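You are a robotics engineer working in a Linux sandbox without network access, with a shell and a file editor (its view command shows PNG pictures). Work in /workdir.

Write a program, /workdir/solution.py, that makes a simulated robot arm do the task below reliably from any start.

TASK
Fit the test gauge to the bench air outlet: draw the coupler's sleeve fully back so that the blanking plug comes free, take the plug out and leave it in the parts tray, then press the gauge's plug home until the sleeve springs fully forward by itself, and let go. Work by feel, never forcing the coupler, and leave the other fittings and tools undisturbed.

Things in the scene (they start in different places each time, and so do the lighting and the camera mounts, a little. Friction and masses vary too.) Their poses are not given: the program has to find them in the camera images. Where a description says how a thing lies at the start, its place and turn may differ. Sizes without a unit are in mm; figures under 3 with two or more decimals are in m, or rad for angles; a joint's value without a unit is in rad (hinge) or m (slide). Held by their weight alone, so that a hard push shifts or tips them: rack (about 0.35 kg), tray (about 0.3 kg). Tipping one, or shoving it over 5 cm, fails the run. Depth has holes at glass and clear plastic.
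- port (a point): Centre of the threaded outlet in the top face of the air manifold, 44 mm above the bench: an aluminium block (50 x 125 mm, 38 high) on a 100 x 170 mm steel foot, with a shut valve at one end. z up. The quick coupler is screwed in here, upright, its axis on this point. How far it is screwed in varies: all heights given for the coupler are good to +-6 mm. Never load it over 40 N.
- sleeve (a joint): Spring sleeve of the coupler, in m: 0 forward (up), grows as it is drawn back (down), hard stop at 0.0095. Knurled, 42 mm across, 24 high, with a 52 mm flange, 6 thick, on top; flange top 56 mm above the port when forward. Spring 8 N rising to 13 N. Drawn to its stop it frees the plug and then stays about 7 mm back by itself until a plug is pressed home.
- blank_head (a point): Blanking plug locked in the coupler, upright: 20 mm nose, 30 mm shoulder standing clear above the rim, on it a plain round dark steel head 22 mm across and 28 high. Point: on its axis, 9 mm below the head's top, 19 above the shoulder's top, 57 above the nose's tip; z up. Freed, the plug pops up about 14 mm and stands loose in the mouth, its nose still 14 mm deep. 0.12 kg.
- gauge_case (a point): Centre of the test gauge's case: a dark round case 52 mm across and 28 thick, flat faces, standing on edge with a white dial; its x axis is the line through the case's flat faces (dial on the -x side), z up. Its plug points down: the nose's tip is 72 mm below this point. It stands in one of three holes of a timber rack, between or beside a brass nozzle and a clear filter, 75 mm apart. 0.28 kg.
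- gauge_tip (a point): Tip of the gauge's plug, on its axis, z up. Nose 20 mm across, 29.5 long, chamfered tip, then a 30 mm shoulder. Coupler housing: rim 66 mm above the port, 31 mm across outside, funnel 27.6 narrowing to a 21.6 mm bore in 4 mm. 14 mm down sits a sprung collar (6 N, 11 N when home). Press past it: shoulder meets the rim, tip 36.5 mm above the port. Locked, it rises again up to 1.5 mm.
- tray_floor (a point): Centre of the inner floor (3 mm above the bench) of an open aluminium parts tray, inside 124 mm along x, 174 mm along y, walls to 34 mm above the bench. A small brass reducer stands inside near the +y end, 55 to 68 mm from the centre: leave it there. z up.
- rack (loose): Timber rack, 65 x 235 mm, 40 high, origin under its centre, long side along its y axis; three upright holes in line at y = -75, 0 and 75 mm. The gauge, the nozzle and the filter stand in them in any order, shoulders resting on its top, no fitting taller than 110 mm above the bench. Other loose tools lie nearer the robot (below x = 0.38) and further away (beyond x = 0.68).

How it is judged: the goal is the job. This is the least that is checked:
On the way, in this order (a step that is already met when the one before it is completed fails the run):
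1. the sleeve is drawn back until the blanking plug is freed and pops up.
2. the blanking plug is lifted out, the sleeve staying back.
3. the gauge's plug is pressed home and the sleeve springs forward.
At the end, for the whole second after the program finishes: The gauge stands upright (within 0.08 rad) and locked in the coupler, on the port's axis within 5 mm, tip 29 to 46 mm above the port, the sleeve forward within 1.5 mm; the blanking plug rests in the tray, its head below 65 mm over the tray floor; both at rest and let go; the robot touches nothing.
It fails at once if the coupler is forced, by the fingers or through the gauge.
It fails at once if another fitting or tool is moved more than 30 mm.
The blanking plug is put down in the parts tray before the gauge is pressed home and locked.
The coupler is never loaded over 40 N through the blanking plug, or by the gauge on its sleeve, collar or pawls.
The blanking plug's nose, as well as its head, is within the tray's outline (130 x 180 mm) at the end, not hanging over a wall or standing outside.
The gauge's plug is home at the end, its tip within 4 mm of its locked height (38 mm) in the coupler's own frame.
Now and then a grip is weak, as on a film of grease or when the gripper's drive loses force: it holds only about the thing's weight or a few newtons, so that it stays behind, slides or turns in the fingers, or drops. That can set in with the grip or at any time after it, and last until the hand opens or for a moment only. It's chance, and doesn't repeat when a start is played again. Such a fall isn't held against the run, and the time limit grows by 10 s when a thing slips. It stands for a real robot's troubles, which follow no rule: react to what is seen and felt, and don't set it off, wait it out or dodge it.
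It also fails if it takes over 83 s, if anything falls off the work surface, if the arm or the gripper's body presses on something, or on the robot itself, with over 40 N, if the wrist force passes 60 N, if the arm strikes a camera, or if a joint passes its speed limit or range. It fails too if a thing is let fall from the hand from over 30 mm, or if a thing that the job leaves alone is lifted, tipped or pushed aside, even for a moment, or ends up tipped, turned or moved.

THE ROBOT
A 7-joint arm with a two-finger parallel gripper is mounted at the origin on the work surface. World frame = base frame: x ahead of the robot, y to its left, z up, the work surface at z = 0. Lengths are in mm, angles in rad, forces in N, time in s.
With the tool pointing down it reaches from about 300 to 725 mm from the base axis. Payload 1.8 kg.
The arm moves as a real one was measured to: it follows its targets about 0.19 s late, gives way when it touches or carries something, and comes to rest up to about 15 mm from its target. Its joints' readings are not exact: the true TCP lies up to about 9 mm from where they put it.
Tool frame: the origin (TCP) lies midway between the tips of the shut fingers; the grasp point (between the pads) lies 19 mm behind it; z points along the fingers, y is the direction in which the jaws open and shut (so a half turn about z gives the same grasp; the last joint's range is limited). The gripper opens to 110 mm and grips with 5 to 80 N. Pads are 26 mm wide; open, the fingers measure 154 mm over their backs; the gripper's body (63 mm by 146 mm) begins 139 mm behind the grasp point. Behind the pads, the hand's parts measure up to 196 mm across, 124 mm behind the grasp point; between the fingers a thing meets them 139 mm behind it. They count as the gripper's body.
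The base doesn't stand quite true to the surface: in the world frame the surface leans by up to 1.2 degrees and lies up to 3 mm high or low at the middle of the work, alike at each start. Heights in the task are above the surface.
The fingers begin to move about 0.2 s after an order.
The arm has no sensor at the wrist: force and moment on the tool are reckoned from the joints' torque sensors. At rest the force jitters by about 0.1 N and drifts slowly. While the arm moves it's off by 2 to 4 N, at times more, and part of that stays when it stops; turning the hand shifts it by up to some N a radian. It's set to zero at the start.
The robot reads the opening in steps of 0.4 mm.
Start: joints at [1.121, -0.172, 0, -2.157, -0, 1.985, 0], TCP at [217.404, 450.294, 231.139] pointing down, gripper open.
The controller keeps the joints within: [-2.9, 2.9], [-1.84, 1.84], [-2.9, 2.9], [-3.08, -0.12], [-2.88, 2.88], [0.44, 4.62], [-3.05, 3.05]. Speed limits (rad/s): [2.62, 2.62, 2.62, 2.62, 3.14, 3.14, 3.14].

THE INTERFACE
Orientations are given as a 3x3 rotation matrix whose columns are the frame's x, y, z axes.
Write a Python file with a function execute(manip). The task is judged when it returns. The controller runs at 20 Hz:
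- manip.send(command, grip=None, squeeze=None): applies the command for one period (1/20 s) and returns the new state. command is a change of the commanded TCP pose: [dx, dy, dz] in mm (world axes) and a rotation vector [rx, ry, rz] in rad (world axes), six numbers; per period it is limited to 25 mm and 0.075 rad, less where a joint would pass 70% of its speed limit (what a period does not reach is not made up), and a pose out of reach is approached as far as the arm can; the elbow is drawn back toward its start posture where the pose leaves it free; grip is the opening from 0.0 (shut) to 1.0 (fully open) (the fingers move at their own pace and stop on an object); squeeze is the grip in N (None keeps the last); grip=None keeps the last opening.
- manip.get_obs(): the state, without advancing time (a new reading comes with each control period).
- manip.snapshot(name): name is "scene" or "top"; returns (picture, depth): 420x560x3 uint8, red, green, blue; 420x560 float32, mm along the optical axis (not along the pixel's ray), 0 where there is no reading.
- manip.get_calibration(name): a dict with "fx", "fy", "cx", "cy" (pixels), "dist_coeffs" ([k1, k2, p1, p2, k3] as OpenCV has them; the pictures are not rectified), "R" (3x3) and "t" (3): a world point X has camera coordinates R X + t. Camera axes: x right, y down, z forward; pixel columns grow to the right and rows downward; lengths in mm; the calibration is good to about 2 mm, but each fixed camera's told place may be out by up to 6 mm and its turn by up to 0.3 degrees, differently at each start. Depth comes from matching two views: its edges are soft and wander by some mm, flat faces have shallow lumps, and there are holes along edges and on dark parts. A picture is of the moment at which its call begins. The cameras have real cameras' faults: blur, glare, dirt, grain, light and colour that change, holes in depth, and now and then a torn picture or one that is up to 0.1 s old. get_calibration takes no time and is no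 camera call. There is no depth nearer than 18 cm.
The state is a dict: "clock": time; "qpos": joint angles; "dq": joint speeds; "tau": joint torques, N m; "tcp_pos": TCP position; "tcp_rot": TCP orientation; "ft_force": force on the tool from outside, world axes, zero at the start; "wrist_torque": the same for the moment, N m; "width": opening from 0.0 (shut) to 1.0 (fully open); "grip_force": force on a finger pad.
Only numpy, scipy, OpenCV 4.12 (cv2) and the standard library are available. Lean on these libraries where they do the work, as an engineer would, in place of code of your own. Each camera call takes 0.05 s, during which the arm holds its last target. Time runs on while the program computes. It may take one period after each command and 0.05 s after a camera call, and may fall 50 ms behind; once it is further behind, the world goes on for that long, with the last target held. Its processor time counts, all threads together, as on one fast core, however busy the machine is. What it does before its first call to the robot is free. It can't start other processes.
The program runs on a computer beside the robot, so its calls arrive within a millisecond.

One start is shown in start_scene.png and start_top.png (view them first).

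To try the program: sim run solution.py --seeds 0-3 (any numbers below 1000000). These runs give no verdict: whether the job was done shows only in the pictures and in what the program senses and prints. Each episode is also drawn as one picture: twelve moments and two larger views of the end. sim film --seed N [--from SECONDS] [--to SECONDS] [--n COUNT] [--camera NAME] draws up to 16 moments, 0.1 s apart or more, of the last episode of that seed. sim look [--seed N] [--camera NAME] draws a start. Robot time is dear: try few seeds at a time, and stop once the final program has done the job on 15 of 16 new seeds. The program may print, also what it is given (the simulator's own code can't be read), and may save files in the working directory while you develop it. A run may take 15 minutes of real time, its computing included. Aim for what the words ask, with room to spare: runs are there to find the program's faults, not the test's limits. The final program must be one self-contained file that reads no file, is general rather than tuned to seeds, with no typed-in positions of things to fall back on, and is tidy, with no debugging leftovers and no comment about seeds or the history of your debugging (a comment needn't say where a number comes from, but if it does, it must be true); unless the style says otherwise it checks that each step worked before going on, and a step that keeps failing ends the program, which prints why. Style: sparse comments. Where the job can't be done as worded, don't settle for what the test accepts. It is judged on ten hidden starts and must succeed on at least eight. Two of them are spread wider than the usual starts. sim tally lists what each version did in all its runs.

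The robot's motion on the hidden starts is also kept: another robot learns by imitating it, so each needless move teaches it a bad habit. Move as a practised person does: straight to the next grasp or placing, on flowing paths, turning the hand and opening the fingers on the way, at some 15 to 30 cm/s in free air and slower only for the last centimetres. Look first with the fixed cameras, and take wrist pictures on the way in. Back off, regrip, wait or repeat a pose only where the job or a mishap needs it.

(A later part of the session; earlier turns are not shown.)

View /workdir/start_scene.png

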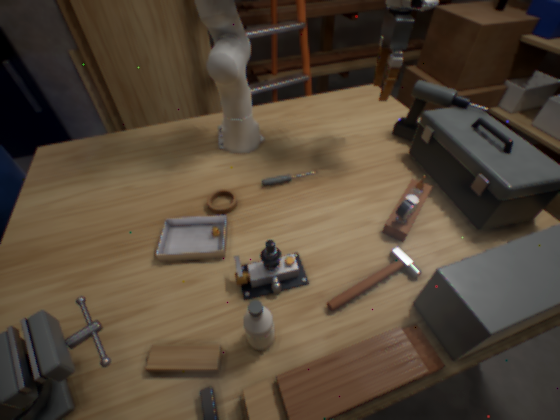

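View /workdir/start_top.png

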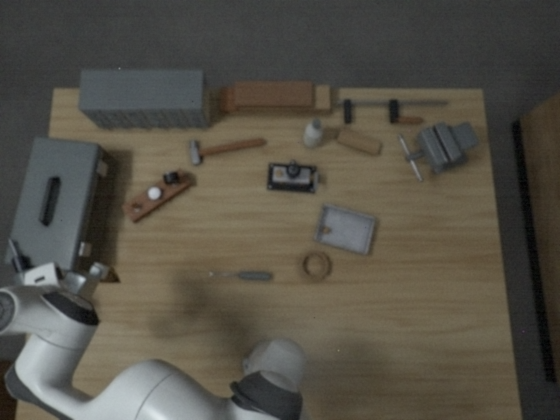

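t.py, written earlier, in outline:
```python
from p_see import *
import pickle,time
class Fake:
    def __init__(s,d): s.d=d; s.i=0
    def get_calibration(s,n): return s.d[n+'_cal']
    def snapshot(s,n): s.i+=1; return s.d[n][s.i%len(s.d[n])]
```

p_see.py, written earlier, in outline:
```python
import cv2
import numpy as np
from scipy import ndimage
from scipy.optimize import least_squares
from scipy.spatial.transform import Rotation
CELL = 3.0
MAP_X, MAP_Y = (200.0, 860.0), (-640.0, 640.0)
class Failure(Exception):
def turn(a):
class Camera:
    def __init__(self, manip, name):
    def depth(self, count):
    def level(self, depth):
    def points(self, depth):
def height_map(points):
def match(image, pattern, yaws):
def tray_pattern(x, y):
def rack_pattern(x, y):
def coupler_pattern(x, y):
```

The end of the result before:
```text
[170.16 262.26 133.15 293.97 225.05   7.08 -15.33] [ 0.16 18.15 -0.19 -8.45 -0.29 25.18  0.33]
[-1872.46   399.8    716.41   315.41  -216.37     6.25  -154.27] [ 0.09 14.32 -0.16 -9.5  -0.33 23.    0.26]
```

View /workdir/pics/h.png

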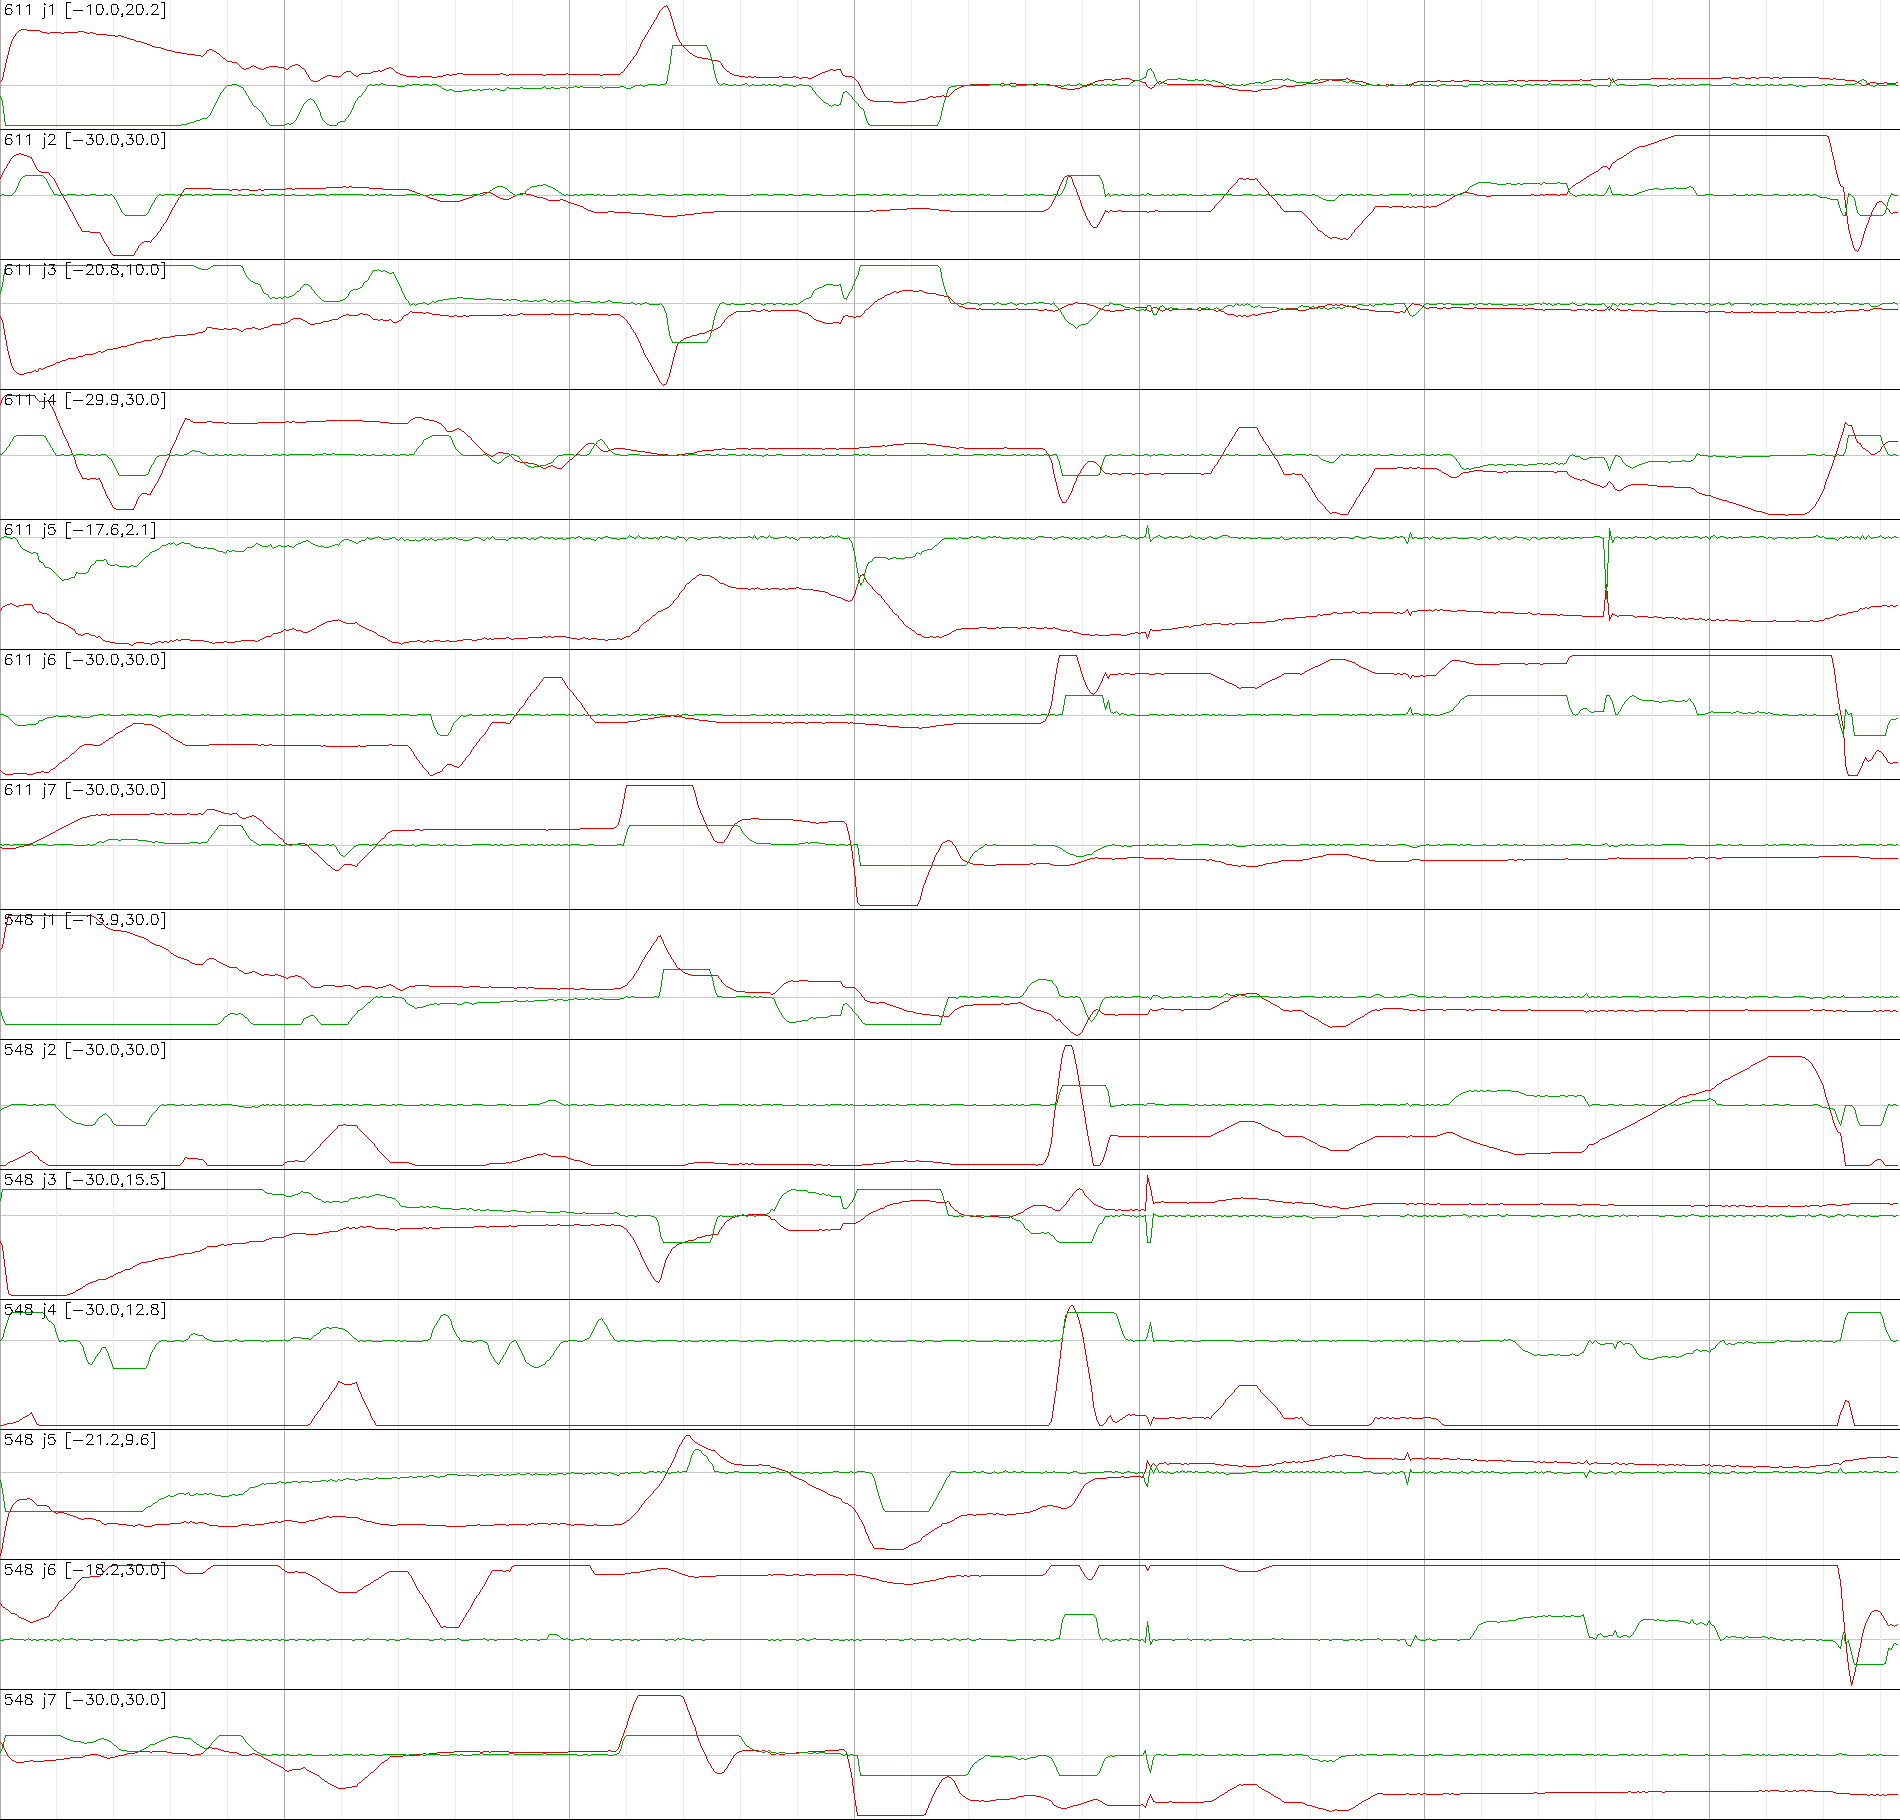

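```bash
cd /workdir; cat > p_see.py <<'E'
"""Fit the test gauge to the bench air outlet.

Positions are in mm in the bench frame as the scene camera sees it. The hand is found in
the same camera on the way in to each grasp; the last millimetres are done by feel.
"""
import cv2
import numpy as np
from scipy import ndimage
from scipy.spatial.transform import Rotation

cv2.setNumThreads(1)

DT = 0.05
UP = np.array([0.0, 0.0, 1.0])
PIVOT = np.array([520.0, 0.0, 0.0])
CELL, MAP_ORIGIN, MAP_SHAPE = 3.0, np.array([150.0, -690.0]), (250, 460)

FLANGE_Z, RIM_Z, SLEEVE_TRAVEL = 100.0, 110.0, 9.5
PLUG_TIP_Z, PLUG_LENGTH, PLUG_POP = 82.0, 66.0, 14.0
GAUGE_DROP, NOSE = 72.0, 29.5
RACK_Z, TRAY_FLOOR_Z = 40.0, 3.0


class Failure(Exception):
    pass


def rot(vector):
    return Rotation.from_rotvec(vector).as_matrix()


def rotvec(matrix):
    return Rotation.from_matrix(matrix).as_rotvec()


def turn(yaw):
    return rot(yaw * UP)


def at(point, z):
    return np.array([point[0], point[1], z])


def norm(v):
    return float(np.linalg.norm(v))


def finish(steps):
    """Run a generator to its end and return its result."""
    while True:
        try:
            next(steps)
        except StopIteration as stop:
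            return stop.value


# ---------------------------------------------------------------- shapes
# A shape maps an eye point and rays (3 x n) in its own frame to the depth of each hit.

def hull(normals, offsets):
    normals, offsets = np.array(normals, np.float32), np.array(offsets, np.float32)

    def hit(eye, rays):
        slope = normals @ rays + np.float32(1e-9)
        t = (offsets - normals @ eye)[:, None] / slope
        enter = np.where(slope < 0, t, -np.inf).max(0)
        return np.where(enter < np.where(slope > 0, t, np.inf).min(0), enter, np.inf)
    return hit


def box(low, high):
    return hull(np.r_[np.eye(3), -np.eye(3)], np.r_[high, np.negative(low)])


def cylinder(radius, low, high, axis=2):
    i, j = [k for k in range(3) if k != axis]

    def hit(eye, rays):
        a = rays[i] ** 2 + rays[j] ** 2 + 1e-9
        mid = -(eye[i] * rays[i] + eye[j] * rays[j]) / a
        gap = radius ** 2 - (eye[i] + mid * rays[i]) ** 2 - (eye[j] + mid * rays[j]) ** 2
        half = np.sqrt(np.maximum(gap, 0) / a)
        t0, t1 = ((end - eye[axis]) / (rays[axis] + 1e-9) for end in (low, high))
        enter = np.maximum(mid - half, np.minimum(t0, t1))
        return np.where((gap > 0) & (enter < np.minimum(mid + half, np.maximum(t0, t1))), enter, np.inf)
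    return hit


def hand_shape(opening):
    shapes = [box([-31.5, -73, -260], [31.5, 73, -160])]
    for s in (1, -1):
        h = opening / 2
        shapes.append(hull(
            [[0, -s, 0], [0, 0, 1], [0, 0, -1], [1, 0, 0.04], [-1, 0, 0.04], [0, s, 0.52], [0, s, 0.3], [0, s, 0]],
            [-h, 0, 122, 9.5, 9.5, h + 1.5, h + 11, h + 36]))
        low, high = sorted([s * (h + 11), s * (h + 39)])
        shapes.append(box([-15, low, -160], [15, high, -115]))
    return shapes


# Origins: the coupler's on the bench, the plug's at its tip, the gauge's in the case's centre.
COUPLER = [cylinder(15.5, 40, RIM_Z), cylinder(21, 72, FLANGE_Z), cylinder(26, 94, FLANGE_Z)]
PLUG = [cylinder(10, 0, NOSE), cylinder(15, NOSE, 38), cylinder(11, 38, PLUG_LENGTH)]
GAUGE = [cylinder(26, -14, 14, axis=0), cylinder(8, -36, -20), cylinder(15, NOSE - GAUGE_DROP, -34),
         cylinder(10, -GAUGE_DROP, NOSE - GAUGE_DROP)]
RACK = [box([-32.5, -117.5, 0], [32.5, 117.5, RACK_Z])]
MANIFOLD = [box([-25, -62.5, 0], [25, 62.5, 44])]


# ---------------------------------------------------------------- cameras

def merge(frames):
    """Median depth, NaN where most frames have a hole."""
    d = np.sort(frames, axis=0)
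    holes = (d <= 0).sum(0)
    mid = np.minimum((holes + len(d)) // 2, len(d) - 1)
    return np.where(holes <= len(d) // 2, np.take_along_axis(d, mid[None], 0)[0], np.nan)


def fill(image, missing):
    return image[tuple(ndimage.distance_transform_edt(missing, return_distances=False, return_indices=True))]


class Camera:
    """A fixed camera, levelled so that the bench it sees is z = 0."""

    def __init__(self, manip, name):
        self.manip, self.name = manip, name
        c = manip.get_calibration(name)
        self.K = np.array([[c["fx"], 0, c["cx"]], [0, c["fy"], c["cy"]], [0, 0, 1]])
        self.dist, R = np.array(c["dist_coeffs"], float), np.array(c["R"])
        self.first = self.depth(5)
        rows, cols = self.first.shape
        uv = np.dstack(np.meshgrid(np.arange(cols), np.arange(rows))).astype(np.float32)
        rays = cv2.undistortPoints(uv.reshape(-1, 1, 2), self.K, self.dist).reshape(rows, cols, 2)
        rays, eye = np.dstack([rays, np.ones((rows, cols))]) @ R, -np.array(c["t"]) @ R

        p = (eye - PIVOT + rays[::3, ::3] * self.first[::3, ::3, None]).reshape(-1, 3)
        p = p[(abs(p[:, 0] + 70) < 300) & (abs(p[:, 1]) < 450) & (abs(p[:, 2]) < 40)]
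        A, keep = np.c_[p[:, :2], np.ones(len(p))], np.ones(len(p), bool)
        for tolerance in (15, 8, 5, 4, 4):
            plane = np.linalg.lstsq(A[keep], p[keep, 2], rcond=None)[0]
            keep = abs(p[:, 2] - A @ plane) < tolerance
        self.lean = np.array([-plane[1], plane[0], 0])
        level = rot(self.lean)
        # The bench's height error is put down half to the depth's scale, half to the camera's place.
        self.eye = level @ (eye - PIVOT) + PIVOT - UP * plane[2] / 2
        self.rays = (rays @ level.T * self.eye[2] / (self.eye[2] - plane[2] / 2)).astype(np.float32)
        self.R = R @ level.T
        self.backdrop = fill(self.first, np.isnan(self.first))

    def frame(self):
        return self.manip.snapshot(self.name)[1]

    def depth(self, count=3):
        return merge([self.frame() for _ in range(count)])

    def points(self, depth):
        return (self.eye.astype(np.float32) + self.rays * depth[..., None]).reshape(-1, 3)

    def fit(self, depth, parts, guess, steps, ends, radius, backdrop=None):
        """Generator: fit parts(params) -> [(shapes, position, rotation)] to the depth picture
        around the line between two ends. Returns the parameters and the share of the first
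        part's pixels that agree."""
        local = (np.array(ends) - self.eye) @ self.R.T
        uv = cv2.projectPoints(local, np.zeros(3), np.zeros(3), self.K, self.dist)[0].reshape(-1, 2)
        reach = radius * self.K[0, 0] / local[:, 2].mean()
        u0, v0 = np.maximum(uv.min(0) - reach, 0).astype(int)
        u1, v1 = np.minimum(uv.max(0) + reach, depth.shape[::-1]).astype(int)
        if min(u1 - u0, v1 - v0) < 8:
            return np.array(guess, float), 0.0
        window, size = np.s_[v0:v1, u0:u1], (u1 - u0, v1 - v0)
        area = np.zeros(size[::-1], np.uint8)
        cv2.line(area, *[tuple(int(k) for k in p - [u0, v0]) for p in uv], 1, int(2 * reach))
        fine = (2 * size[0], 2 * size[1])
        used = cv2.resize(cv2.dilate(area, np.ones((5, 5))), fine, interpolation=cv2.INTER_NEAREST) > 0
        rays = np.ascontiguousarray(cv2.resize(self.rays[window], fine)[used].T)
        behind = -self.eye[2] / self.rays[window][..., 2] if backdrop is None else backdrop[window]
        behind = cv2.resize(behind.astype(np.float32), fine)
        seen = np.isfinite(depth[window]) & (area > 0)
        measured = np.nan_to_num(depth[window])

        def render(params, count=None):
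            nearest = behind[used]
            for shapes, position, R in parts(params)[:count]:
                eye, turned = ((self.eye - position) @ R).astype(np.float32), R.T.astype(np.float32) @ rays
                for shape in shapes:
                    nearest = np.minimum(nearest, shape(eye, turned))
            image = behind.copy()
            image[used] = nearest
            return cv2.resize(image, size, interpolation=cv2.INTER_AREA)

        def blur(image, sigma):
            return cv2.GaussianBlur(image, (0, 0), sigma) if sigma else image

        params, steps = np.array(guess, float), np.array(steps, float)
        for sigma in (4, 3, 2, 0, 0, 0):
            sharp = render(params)
            model = blur(sharp, BLUR)
            share = blur(seen.astype(np.float32), sigma) + 1e-3
            error = blur((measured - model) * seen, sigma) / share
            soft = blur(model, sigma)
            spread = np.sqrt(9 + 0.3 * sum(g ** 2 for g in np.gradient(soft))) * (1 + sigma)
            weight = (1 / spread / np.sqrt(1 + (error / spread) ** 2 / 2))[seen]
            columns = []
            for step in np.diag(steps):
                change = blur(render(params + step) - sharp, BLUR)
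                columns.append((blur(change * seen, sigma) / share)[seen] * weight)
                yield
            A = np.array(columns).T
            move = np.linalg.solve(A.T @ A + 0.05 * np.eye(len(steps)), A.T @ (error[seen] * weight))
            params += steps * np.clip(move, -6, 6)
        alone = render(params, 1)
        own = seen & (alone < cv2.resize(behind, size) - 5) & (alone < sharp + 1)
        self.debug = (np.where(seen, measured, np.nan), model, error / spread * seen)
        return params, float((abs(error / spread)[own] < 2).sum() / max(own.sum(), 30))

BLUR = 1.3


# ---------------------------------------------------------------- finding things

def height_map(points):
    index = np.rint((points[:, :2] - MAP_ORIGIN) / CELL)
    inside = ((index >= 0) & (index < MAP_SHAPE)).all(1)
    heights = np.full(MAP_SHAPE, -999, np.float32)
    np.maximum.at(heights, tuple(index[inside].astype(int).T), points[inside, 2])
    return fill(heights, heights < -900)


def match(image, pattern, yaws):
    """Best place, yaw and score of pattern(|x|, |y|) -> [(region, weight)] in a map."""
    n = 46
    grid = np.dstack(np.meshgrid(*[np.arange(-n, n + 1) * CELL] * 2, indexing="ij"))
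    found = []
    for yaw in yaws:
        x, y = abs(grid @ turn(yaw)[:2, :2]).transpose(2, 0, 1)
        kernel = sum(region * (weight / region.sum()) for region, weight in pattern(x, y))
        scores = cv2.matchTemplate(image.astype(np.float32), kernel.astype(np.float32), cv2.TM_CCORR)
        _, score, _, (j, i) = cv2.minMaxLoc(scores)
        found.append((at(MAP_ORIGIN + CELL * np.array([i + n, j + n]), 0), yaw, score))
    return max(found, key=lambda f: f[2])


def tray_pattern(x, y):
    d = np.maximum(x - 63.5, y - 88.5)
    return [(abs(d) < 4, 1), (d < -12, -0.6), ((d > 10) & (d < 20), -0.6)]


def rack_pattern(x, y):
    d = np.maximum(x - 32.5, y - 117.5)
    return [((d < 0) & (y < 70), 0.5), ((d < 0) & (y >= 70), 0.5), ((d > 4) & (d < 16), -1)]


def manifold_pattern(x, y):
    d = np.maximum(x - 25, y - 62.5)
    return [(d < 0, 1), ((x > 32) & (x < 44) & (y < 70), -1)]


def coupler_pattern(x, y):
    r = np.hypot(x, y)
    return [(r < 9, 0.5), ((r > 14) & (r < 23), 0.5), ((r > 33) & (r < 45), -1)]


def map_distance(point):
    i, j = np.indices(MAP_SHAPE)
    return np.hypot(MAP_ORIGIN[0] + CELL * i - point[0], MAP_ORIGIN[1] + CELL * j - point[1])


def fit_coupler(camera, block, yaw, guess):
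    def parts(p):
        base = p[:3]
        return [(COUPLER, base, np.eye(3)), (PLUG, base + UP * PLUG_TIP_Z, np.eye(3)),
                (MANIFOLD, at(base, 0) + turn(yaw)[:, 1] * ((block - guess) @ turn(yaw)[:, 1]), turn(yaw))]
    return finish(camera.fit(camera.first, parts, guess, [1.5] * 3, [at(guess, 100), at(guess, 135)], 40))


def fit_racked_gauge(camera, depth, rack, yaw, guess):
    def parts(p):
        return [(GAUGE, at(p, RACK_Z + GAUGE_DROP - NOSE), turn(p[2])),
                (RACK, at(rack[:2] + p[:2] - guess[:2], 0), turn(yaw))]
    return finish(camera.fit(depth, parts, guess, [1.5, 1.5, 0.08], [at(guess, 75), at(guess, 90)], 45))


class Bench:
    """What the fixed cameras show at the start."""

    def __init__(self, manip):
        self.top, self.scene = top, scene = Camera(manip, "top"), Camera(manip, "scene")
        points = top.points(top.first)
        self.heights = heights = height_map(points)
        yaws = np.radians(np.arange(-90, 90, 6))

        self.tray, self.tray_yaw, tray_score = match(heights.clip(0, 20), tray_pattern, yaws)
        self.rack, self.rack_yaw, rack_score = match((heights > 25) & (heights < 125), rack_pattern, yaws)
        raised = (heights > 30) & (heights < 175) & (map_distance(self.rack) > 60)
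        on_block = ndimage.maximum_filter(cv2.blur((raised & (heights < 60)).astype(np.float32), (21, 21)), 31)
        coupler, _, coupler_score = match(heights.clip(0, 150) * (heights < 175) * (on_block > 0.45), coupler_pattern, [0])
        block, block_yaw, _ = match(raised & (map_distance(coupler) < 120), manifold_pattern, yaws)
        print(tray_score, rack_score, coupler_score, ndimage.maximum(on_block, map_distance(coupler) < 5))
        if tray_score < 4 or rack_score < 0.6 or coupler_score < 55:
            raise Failure("the tray, the rack or the coupler is not in view")

        self.coupler, agree = fit_coupler(scene, block, block_yaw, coupler)
        self.dbg = [scene.debug]
        c2 = fit_coupler(top, block, block_yaw, coupler); self.dbg.append(top.debug)
        print(' coupler', coupler, self.coupler, agree, c2)
        if agree < 0.5:
            raise Failure("the coupler does not fit its description")

        holes = [self.rack + turn(self.rack_yaw)[:, 1] * y for y in (-75, 0, 75)]
        hole = max(holes, key=lambda h: ((np.hypot(*(points - h).T[:2]) < 30) & (points[:, 2] > 88)).sum())
        starts = [np.r_[hole[:2], self.rack_yaw + a] for a in (-0.8, 0, 0.8)]
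        for cam in (scene, top):
            r = [fit_racked_gauge(cam, cam.first, self.rack, self.rack_yaw, s) for s in starts]
            self.dbg.append(cam.debug)
            print(' gauge', hole, round(self.rack_yaw, 2), *[f'{a} {b:.2f}' for a, b in r])
E
cat > t2.py <<'E'
from t import *
import p_see
def tile(dbg):
    a,b,e=dbg; lo=np.nanmin(b)
    f=lambda x:cv2.applyColorMap(np.nan_to_num((x-lo)*1.3+10).clip(0,255).astype(np.uint8),cv2.COLORMAP_TURBO)
    im=np.hstack([f(a),f(b),cv2.applyColorMap((e*40+128).clip(0,255).astype(np.uint8),cv2.COLORMAP_JET)])
    return cv2.resize(im,(450,150),interpolation=cv2.INTER_NEAREST)
if __name__=="__main__":
  rows=[]
  for s in range(12):
    t=time.time(); b=Bench(fake(s)); print(s,time.time()-t); rows.append(np.hstack([tile(d) for d in b.dbg]))
  cv2.imwrite('pics/h.png',np.vstack(rows))
E
python3 t2.py
```

View /workdir/pics/h.png

```text
10.983400344848633 0.9474542140960693 81.45048522949219 0.6530612
 coupler [660.  -3.   0.] [650.73  -2.96  -4.57] 1.0 (array([658.07,  -2.14,  -6.6 ]), 0.912621359223301)
 gauge [ 573. -357.    0.] 0.0 [ 561.5  -359.12    0.05] 0.99 [ 561.5  -359.11    0.06] 0.99 [ 561.4  -358.62    0.46] 0.85
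 gauge [ 573. -357.    0.] 0.0 [ 570.32 -357.44   -0.02] 1.00 [ 570.33 -357.42   -0.02] 1.00 [ 571.09 -357.28    0.63] 0.84
0 0.5694484710693359
12.06164264678955 0.9652608633041382 84.51890563964844 0.6485261
 coupler [ 546. -423.    0.] [ 548.37 -427.88   -3.44] 0.9825 (array([ 545.12, -418.75,    0.21]), 0.9391304347826087)
 gauge [447. -60.   0.] 0.21 [451.39 -70.83   0.47] 0.98 [451.44 -70.79   0.48] 0.99 [451.45 -70.74   0.48] 0.99
 gauge [447. -60.   0.] 0.21 [446.57 -59.99   0.56] 1.00 [446.62 -60.03   0.56] 1.00 [446.59 -60.04   0.56] 1.00
1 0.544837474822998
11.009551048278809 0.942503809928894 86.03106689453125 0.707483
 coupler [612. -18.   0.] [599.81 -11.76   0.65] 0.9744525547445255 (array([607.55, -14.68,  -0.85]), 1.0)
 gauge [622.5  265.95   0.  ] -0.52 [611.61 264.96  -1.  ] 0.83 [612.   265.07  -0.63] 1.00 [612.3  265.9   -0.44] 0.95
 gauge [622.5  265.95   0.  ] -0.52 [619.13 265.62  -0.63] 0.98 [618.86 265.31  -0.49] 1.00 [618.89 265.27  -0.48] 1.00
2 0.5189757347106934
11.09212589263916 0.9082745909690857 84.09408569335938 0.585034
 coupler [ 513. -417.    0.] [ 514.12 -411.13    4.26] 0.9899665551839465 (array([ 513.03, -414.32,    2.33]), 1.0)
 gauge [543.82 -15.67   0.  ] 0.31 [544.4   -8.88  -0.26] 0.70 [544.35  -7.67   0.53] 1.00 [544.35  -7.66   0.54] 1.00
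 gauge [543.82 -15.67   0.  ] 0.31 [546.5  -11.96   0.61] 1.00 [546.44 -11.97   0.6 ] 1.00 [546.43 -11.95   0.6 ] 1.00
3 0.50071120262146
11.570307731628418 0.9186991453170776 81.43765258789062 0.63038546
 coupler [630. -69.   0.] [628.32 -67.12  -3.68] 0.9963503649635036 (array([626.59, -69.03,  -2.41]), 1.0)
 gauge [460.16 350.59   0.  ] 0.1 [459.45 349.91   0.06] 0.99 [459.55 350.15   0.09] 0.99 [457.21 348.77   1.47] 0.71
 gauge [460.16 350.59   0.  ] 0.1 [461.01 349.71   0.1 ] 0.97 [461.06 349.74   0.09] 0.96 [461.02 349.68   0.1 ] 0.97
4 0.48613691329956055
9.20134449005127 0.9207659959793091 102.43026733398438 0.7165533
 coupler [612. 387.   0.] [603.41 381.93   2.98] 0.9960159362549801 (array([606.71, 382.11,   4.71]), 1.0)
 gauge [ 511.16 -329.59    0.  ] -0.1 [ 512.7  -328.03    0.02] 1.00 [ 512.71 -328.01    0.02] 1.00 [ 512.68 -327.98    0.02] 1.00
 gauge [ 511.16 -329.59    0.  ] -0.1 [ 509.44 -326.11   -0.01] 1.00 [ 509.42 -326.21   -0.01] 1.00 [ 509.48 -326.2     0.  ] 1.00
5 0.498063325881958
9.972749710083008 0.8988192677497864 81.12356567382812 0.67346936
 coupler [531. 384.   0.] [530.43 386.32  -6.26] 0.9901960784313726 (array([529.56, 381.64,  -5.17]), 0.9830508474576272)
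 gauge [ 576.59 -313.64    0.  ] -0.21 [ 577.9  -306.76   -0.18] 1.00 [ 577.91 -306.77   -0.18] 1.00 [ 577.93 -306.71   -0.17] 1.00
 gauge [ 576.59 -313.64    0.  ] -0.21 [ 575.74 -310.26   -0.08] 0.99 [ 575.76 -310.29   -0.08] 0.99 [ 575.76 -310.22   -0.08] 0.99
6 0.48180317878723145
12.978306770324707 0.917212188243866 87.53443908691406 0.6485261
 coupler [429.  51.   0.] [430.77  55.04  -2.04] 0.9802955665024631 (array([430.67,  50.81,  -0.2 ]), 1.0)
 gauge [ 535.84 -476.59    0.  ] 0.1 [ 528.7  -471.1    -0.26] 1.00 [ 528.7  -471.1    -0.26] 0.99 [ 528.63 -469.53    0.79] 0.61
 gauge [ 535.84 -476.59    0.  ] 0.1 [ 533.54 -473.88   -0.26] 1.00 [ 533.43 -473.54   -0.24] 1.00 [ 534.34 -474.27    0.65] 0.76
7 0.4960157871246338
8.836585998535156 0.9698446989059448 83.56222534179688 0.6371882
 coupler [ 519. -297.    0.] [ 525.67 -293.39   -2.75] 1.0 (array([ 518.42, -296.29,   -1.75]), 1.0)
 gauge [402. 366.   0.] 0.21 [410.41 362.66  -0.05] 1.00 [410.44 362.69  -0.05] 1.00 [409.66 361.24   1.98] 0.78
 gauge [402. 366.   0.] 0.21 [401.15 364.11  -0.25] 1.00 [401.15 364.08  -0.25] 1.00 [401.17 364.09  -0.25] 1.00
8 0.37357640266418457
11.895139694213867 0.9315900802612305 85.41587829589844 0.60770977
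 coupler [444. -75.   0.] [432.32 -74.5   -4.57] 0.9831223628691983 (array([443.51, -75.21,  -1.57]), 1.0)
 gauge [ 534. -345.    0.] 0.0 [ 525.38 -339.81    0.26] 1.00 [ 525.33 -339.76    0.26] 1.00 [ 525.31 -339.72    0.27] 1.00
 gauge [ 534. -345.    0.] 0.0 [ 535.5  -340.27    0.19] 0.99 [ 535.49 -340.35    0.2 ] 0.99 [ 536.18 -340.28    0.72] 0.99
9 0.5358843803405762
10.599205017089844 0.9337493181228638 89.76173400878906 0.60770977
 coupler [534. -84.   0.] [534.97 -81.3    3.83] 1.0 (array([533.36, -83.53,   5.14]), 1.0)
 gauge [ 609.59 -250.64    0.  ] -0.21 [ 609.41 -246.97   -0.18] 0.97 [ 609.42 -247.01   -0.17] 0.97 [ 609.39 -247.07   -0.18] 0.98
 gauge [ 609.59 -250.64    0.  ] -0.21 [ 604.99 -251.24   -0.17] 1.00 [ 605.   -251.24   -0.17] 1.00 [ 604.97 -251.3    -0.18] 1.00
10 0.5206429958343506
9.89483642578125 0.9472780227661133 85.29959106445312 0.64625853
 coupler [ 495. -345.    0.] [ 493.98 -343.19    1.68] 1.0 (array([ 491.67, -341.32,    0.1 ]), 1.0)
 gauge [356.41 397.36   0.  ] 0.21 [357.58 393.12  -0.8 ] 0.73 [356.94 394.96   0.17] 1.00 [354.62 393.71   1.28] 0.72
 gauge [356.41 397.36   0.  ] 0.21 [359.2  396.87   0.19] 1.00 [359.11 396.88   0.22] 1.00 [359.08 396.88   0.2 ] 1.00
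11 0.5441040992736816
```

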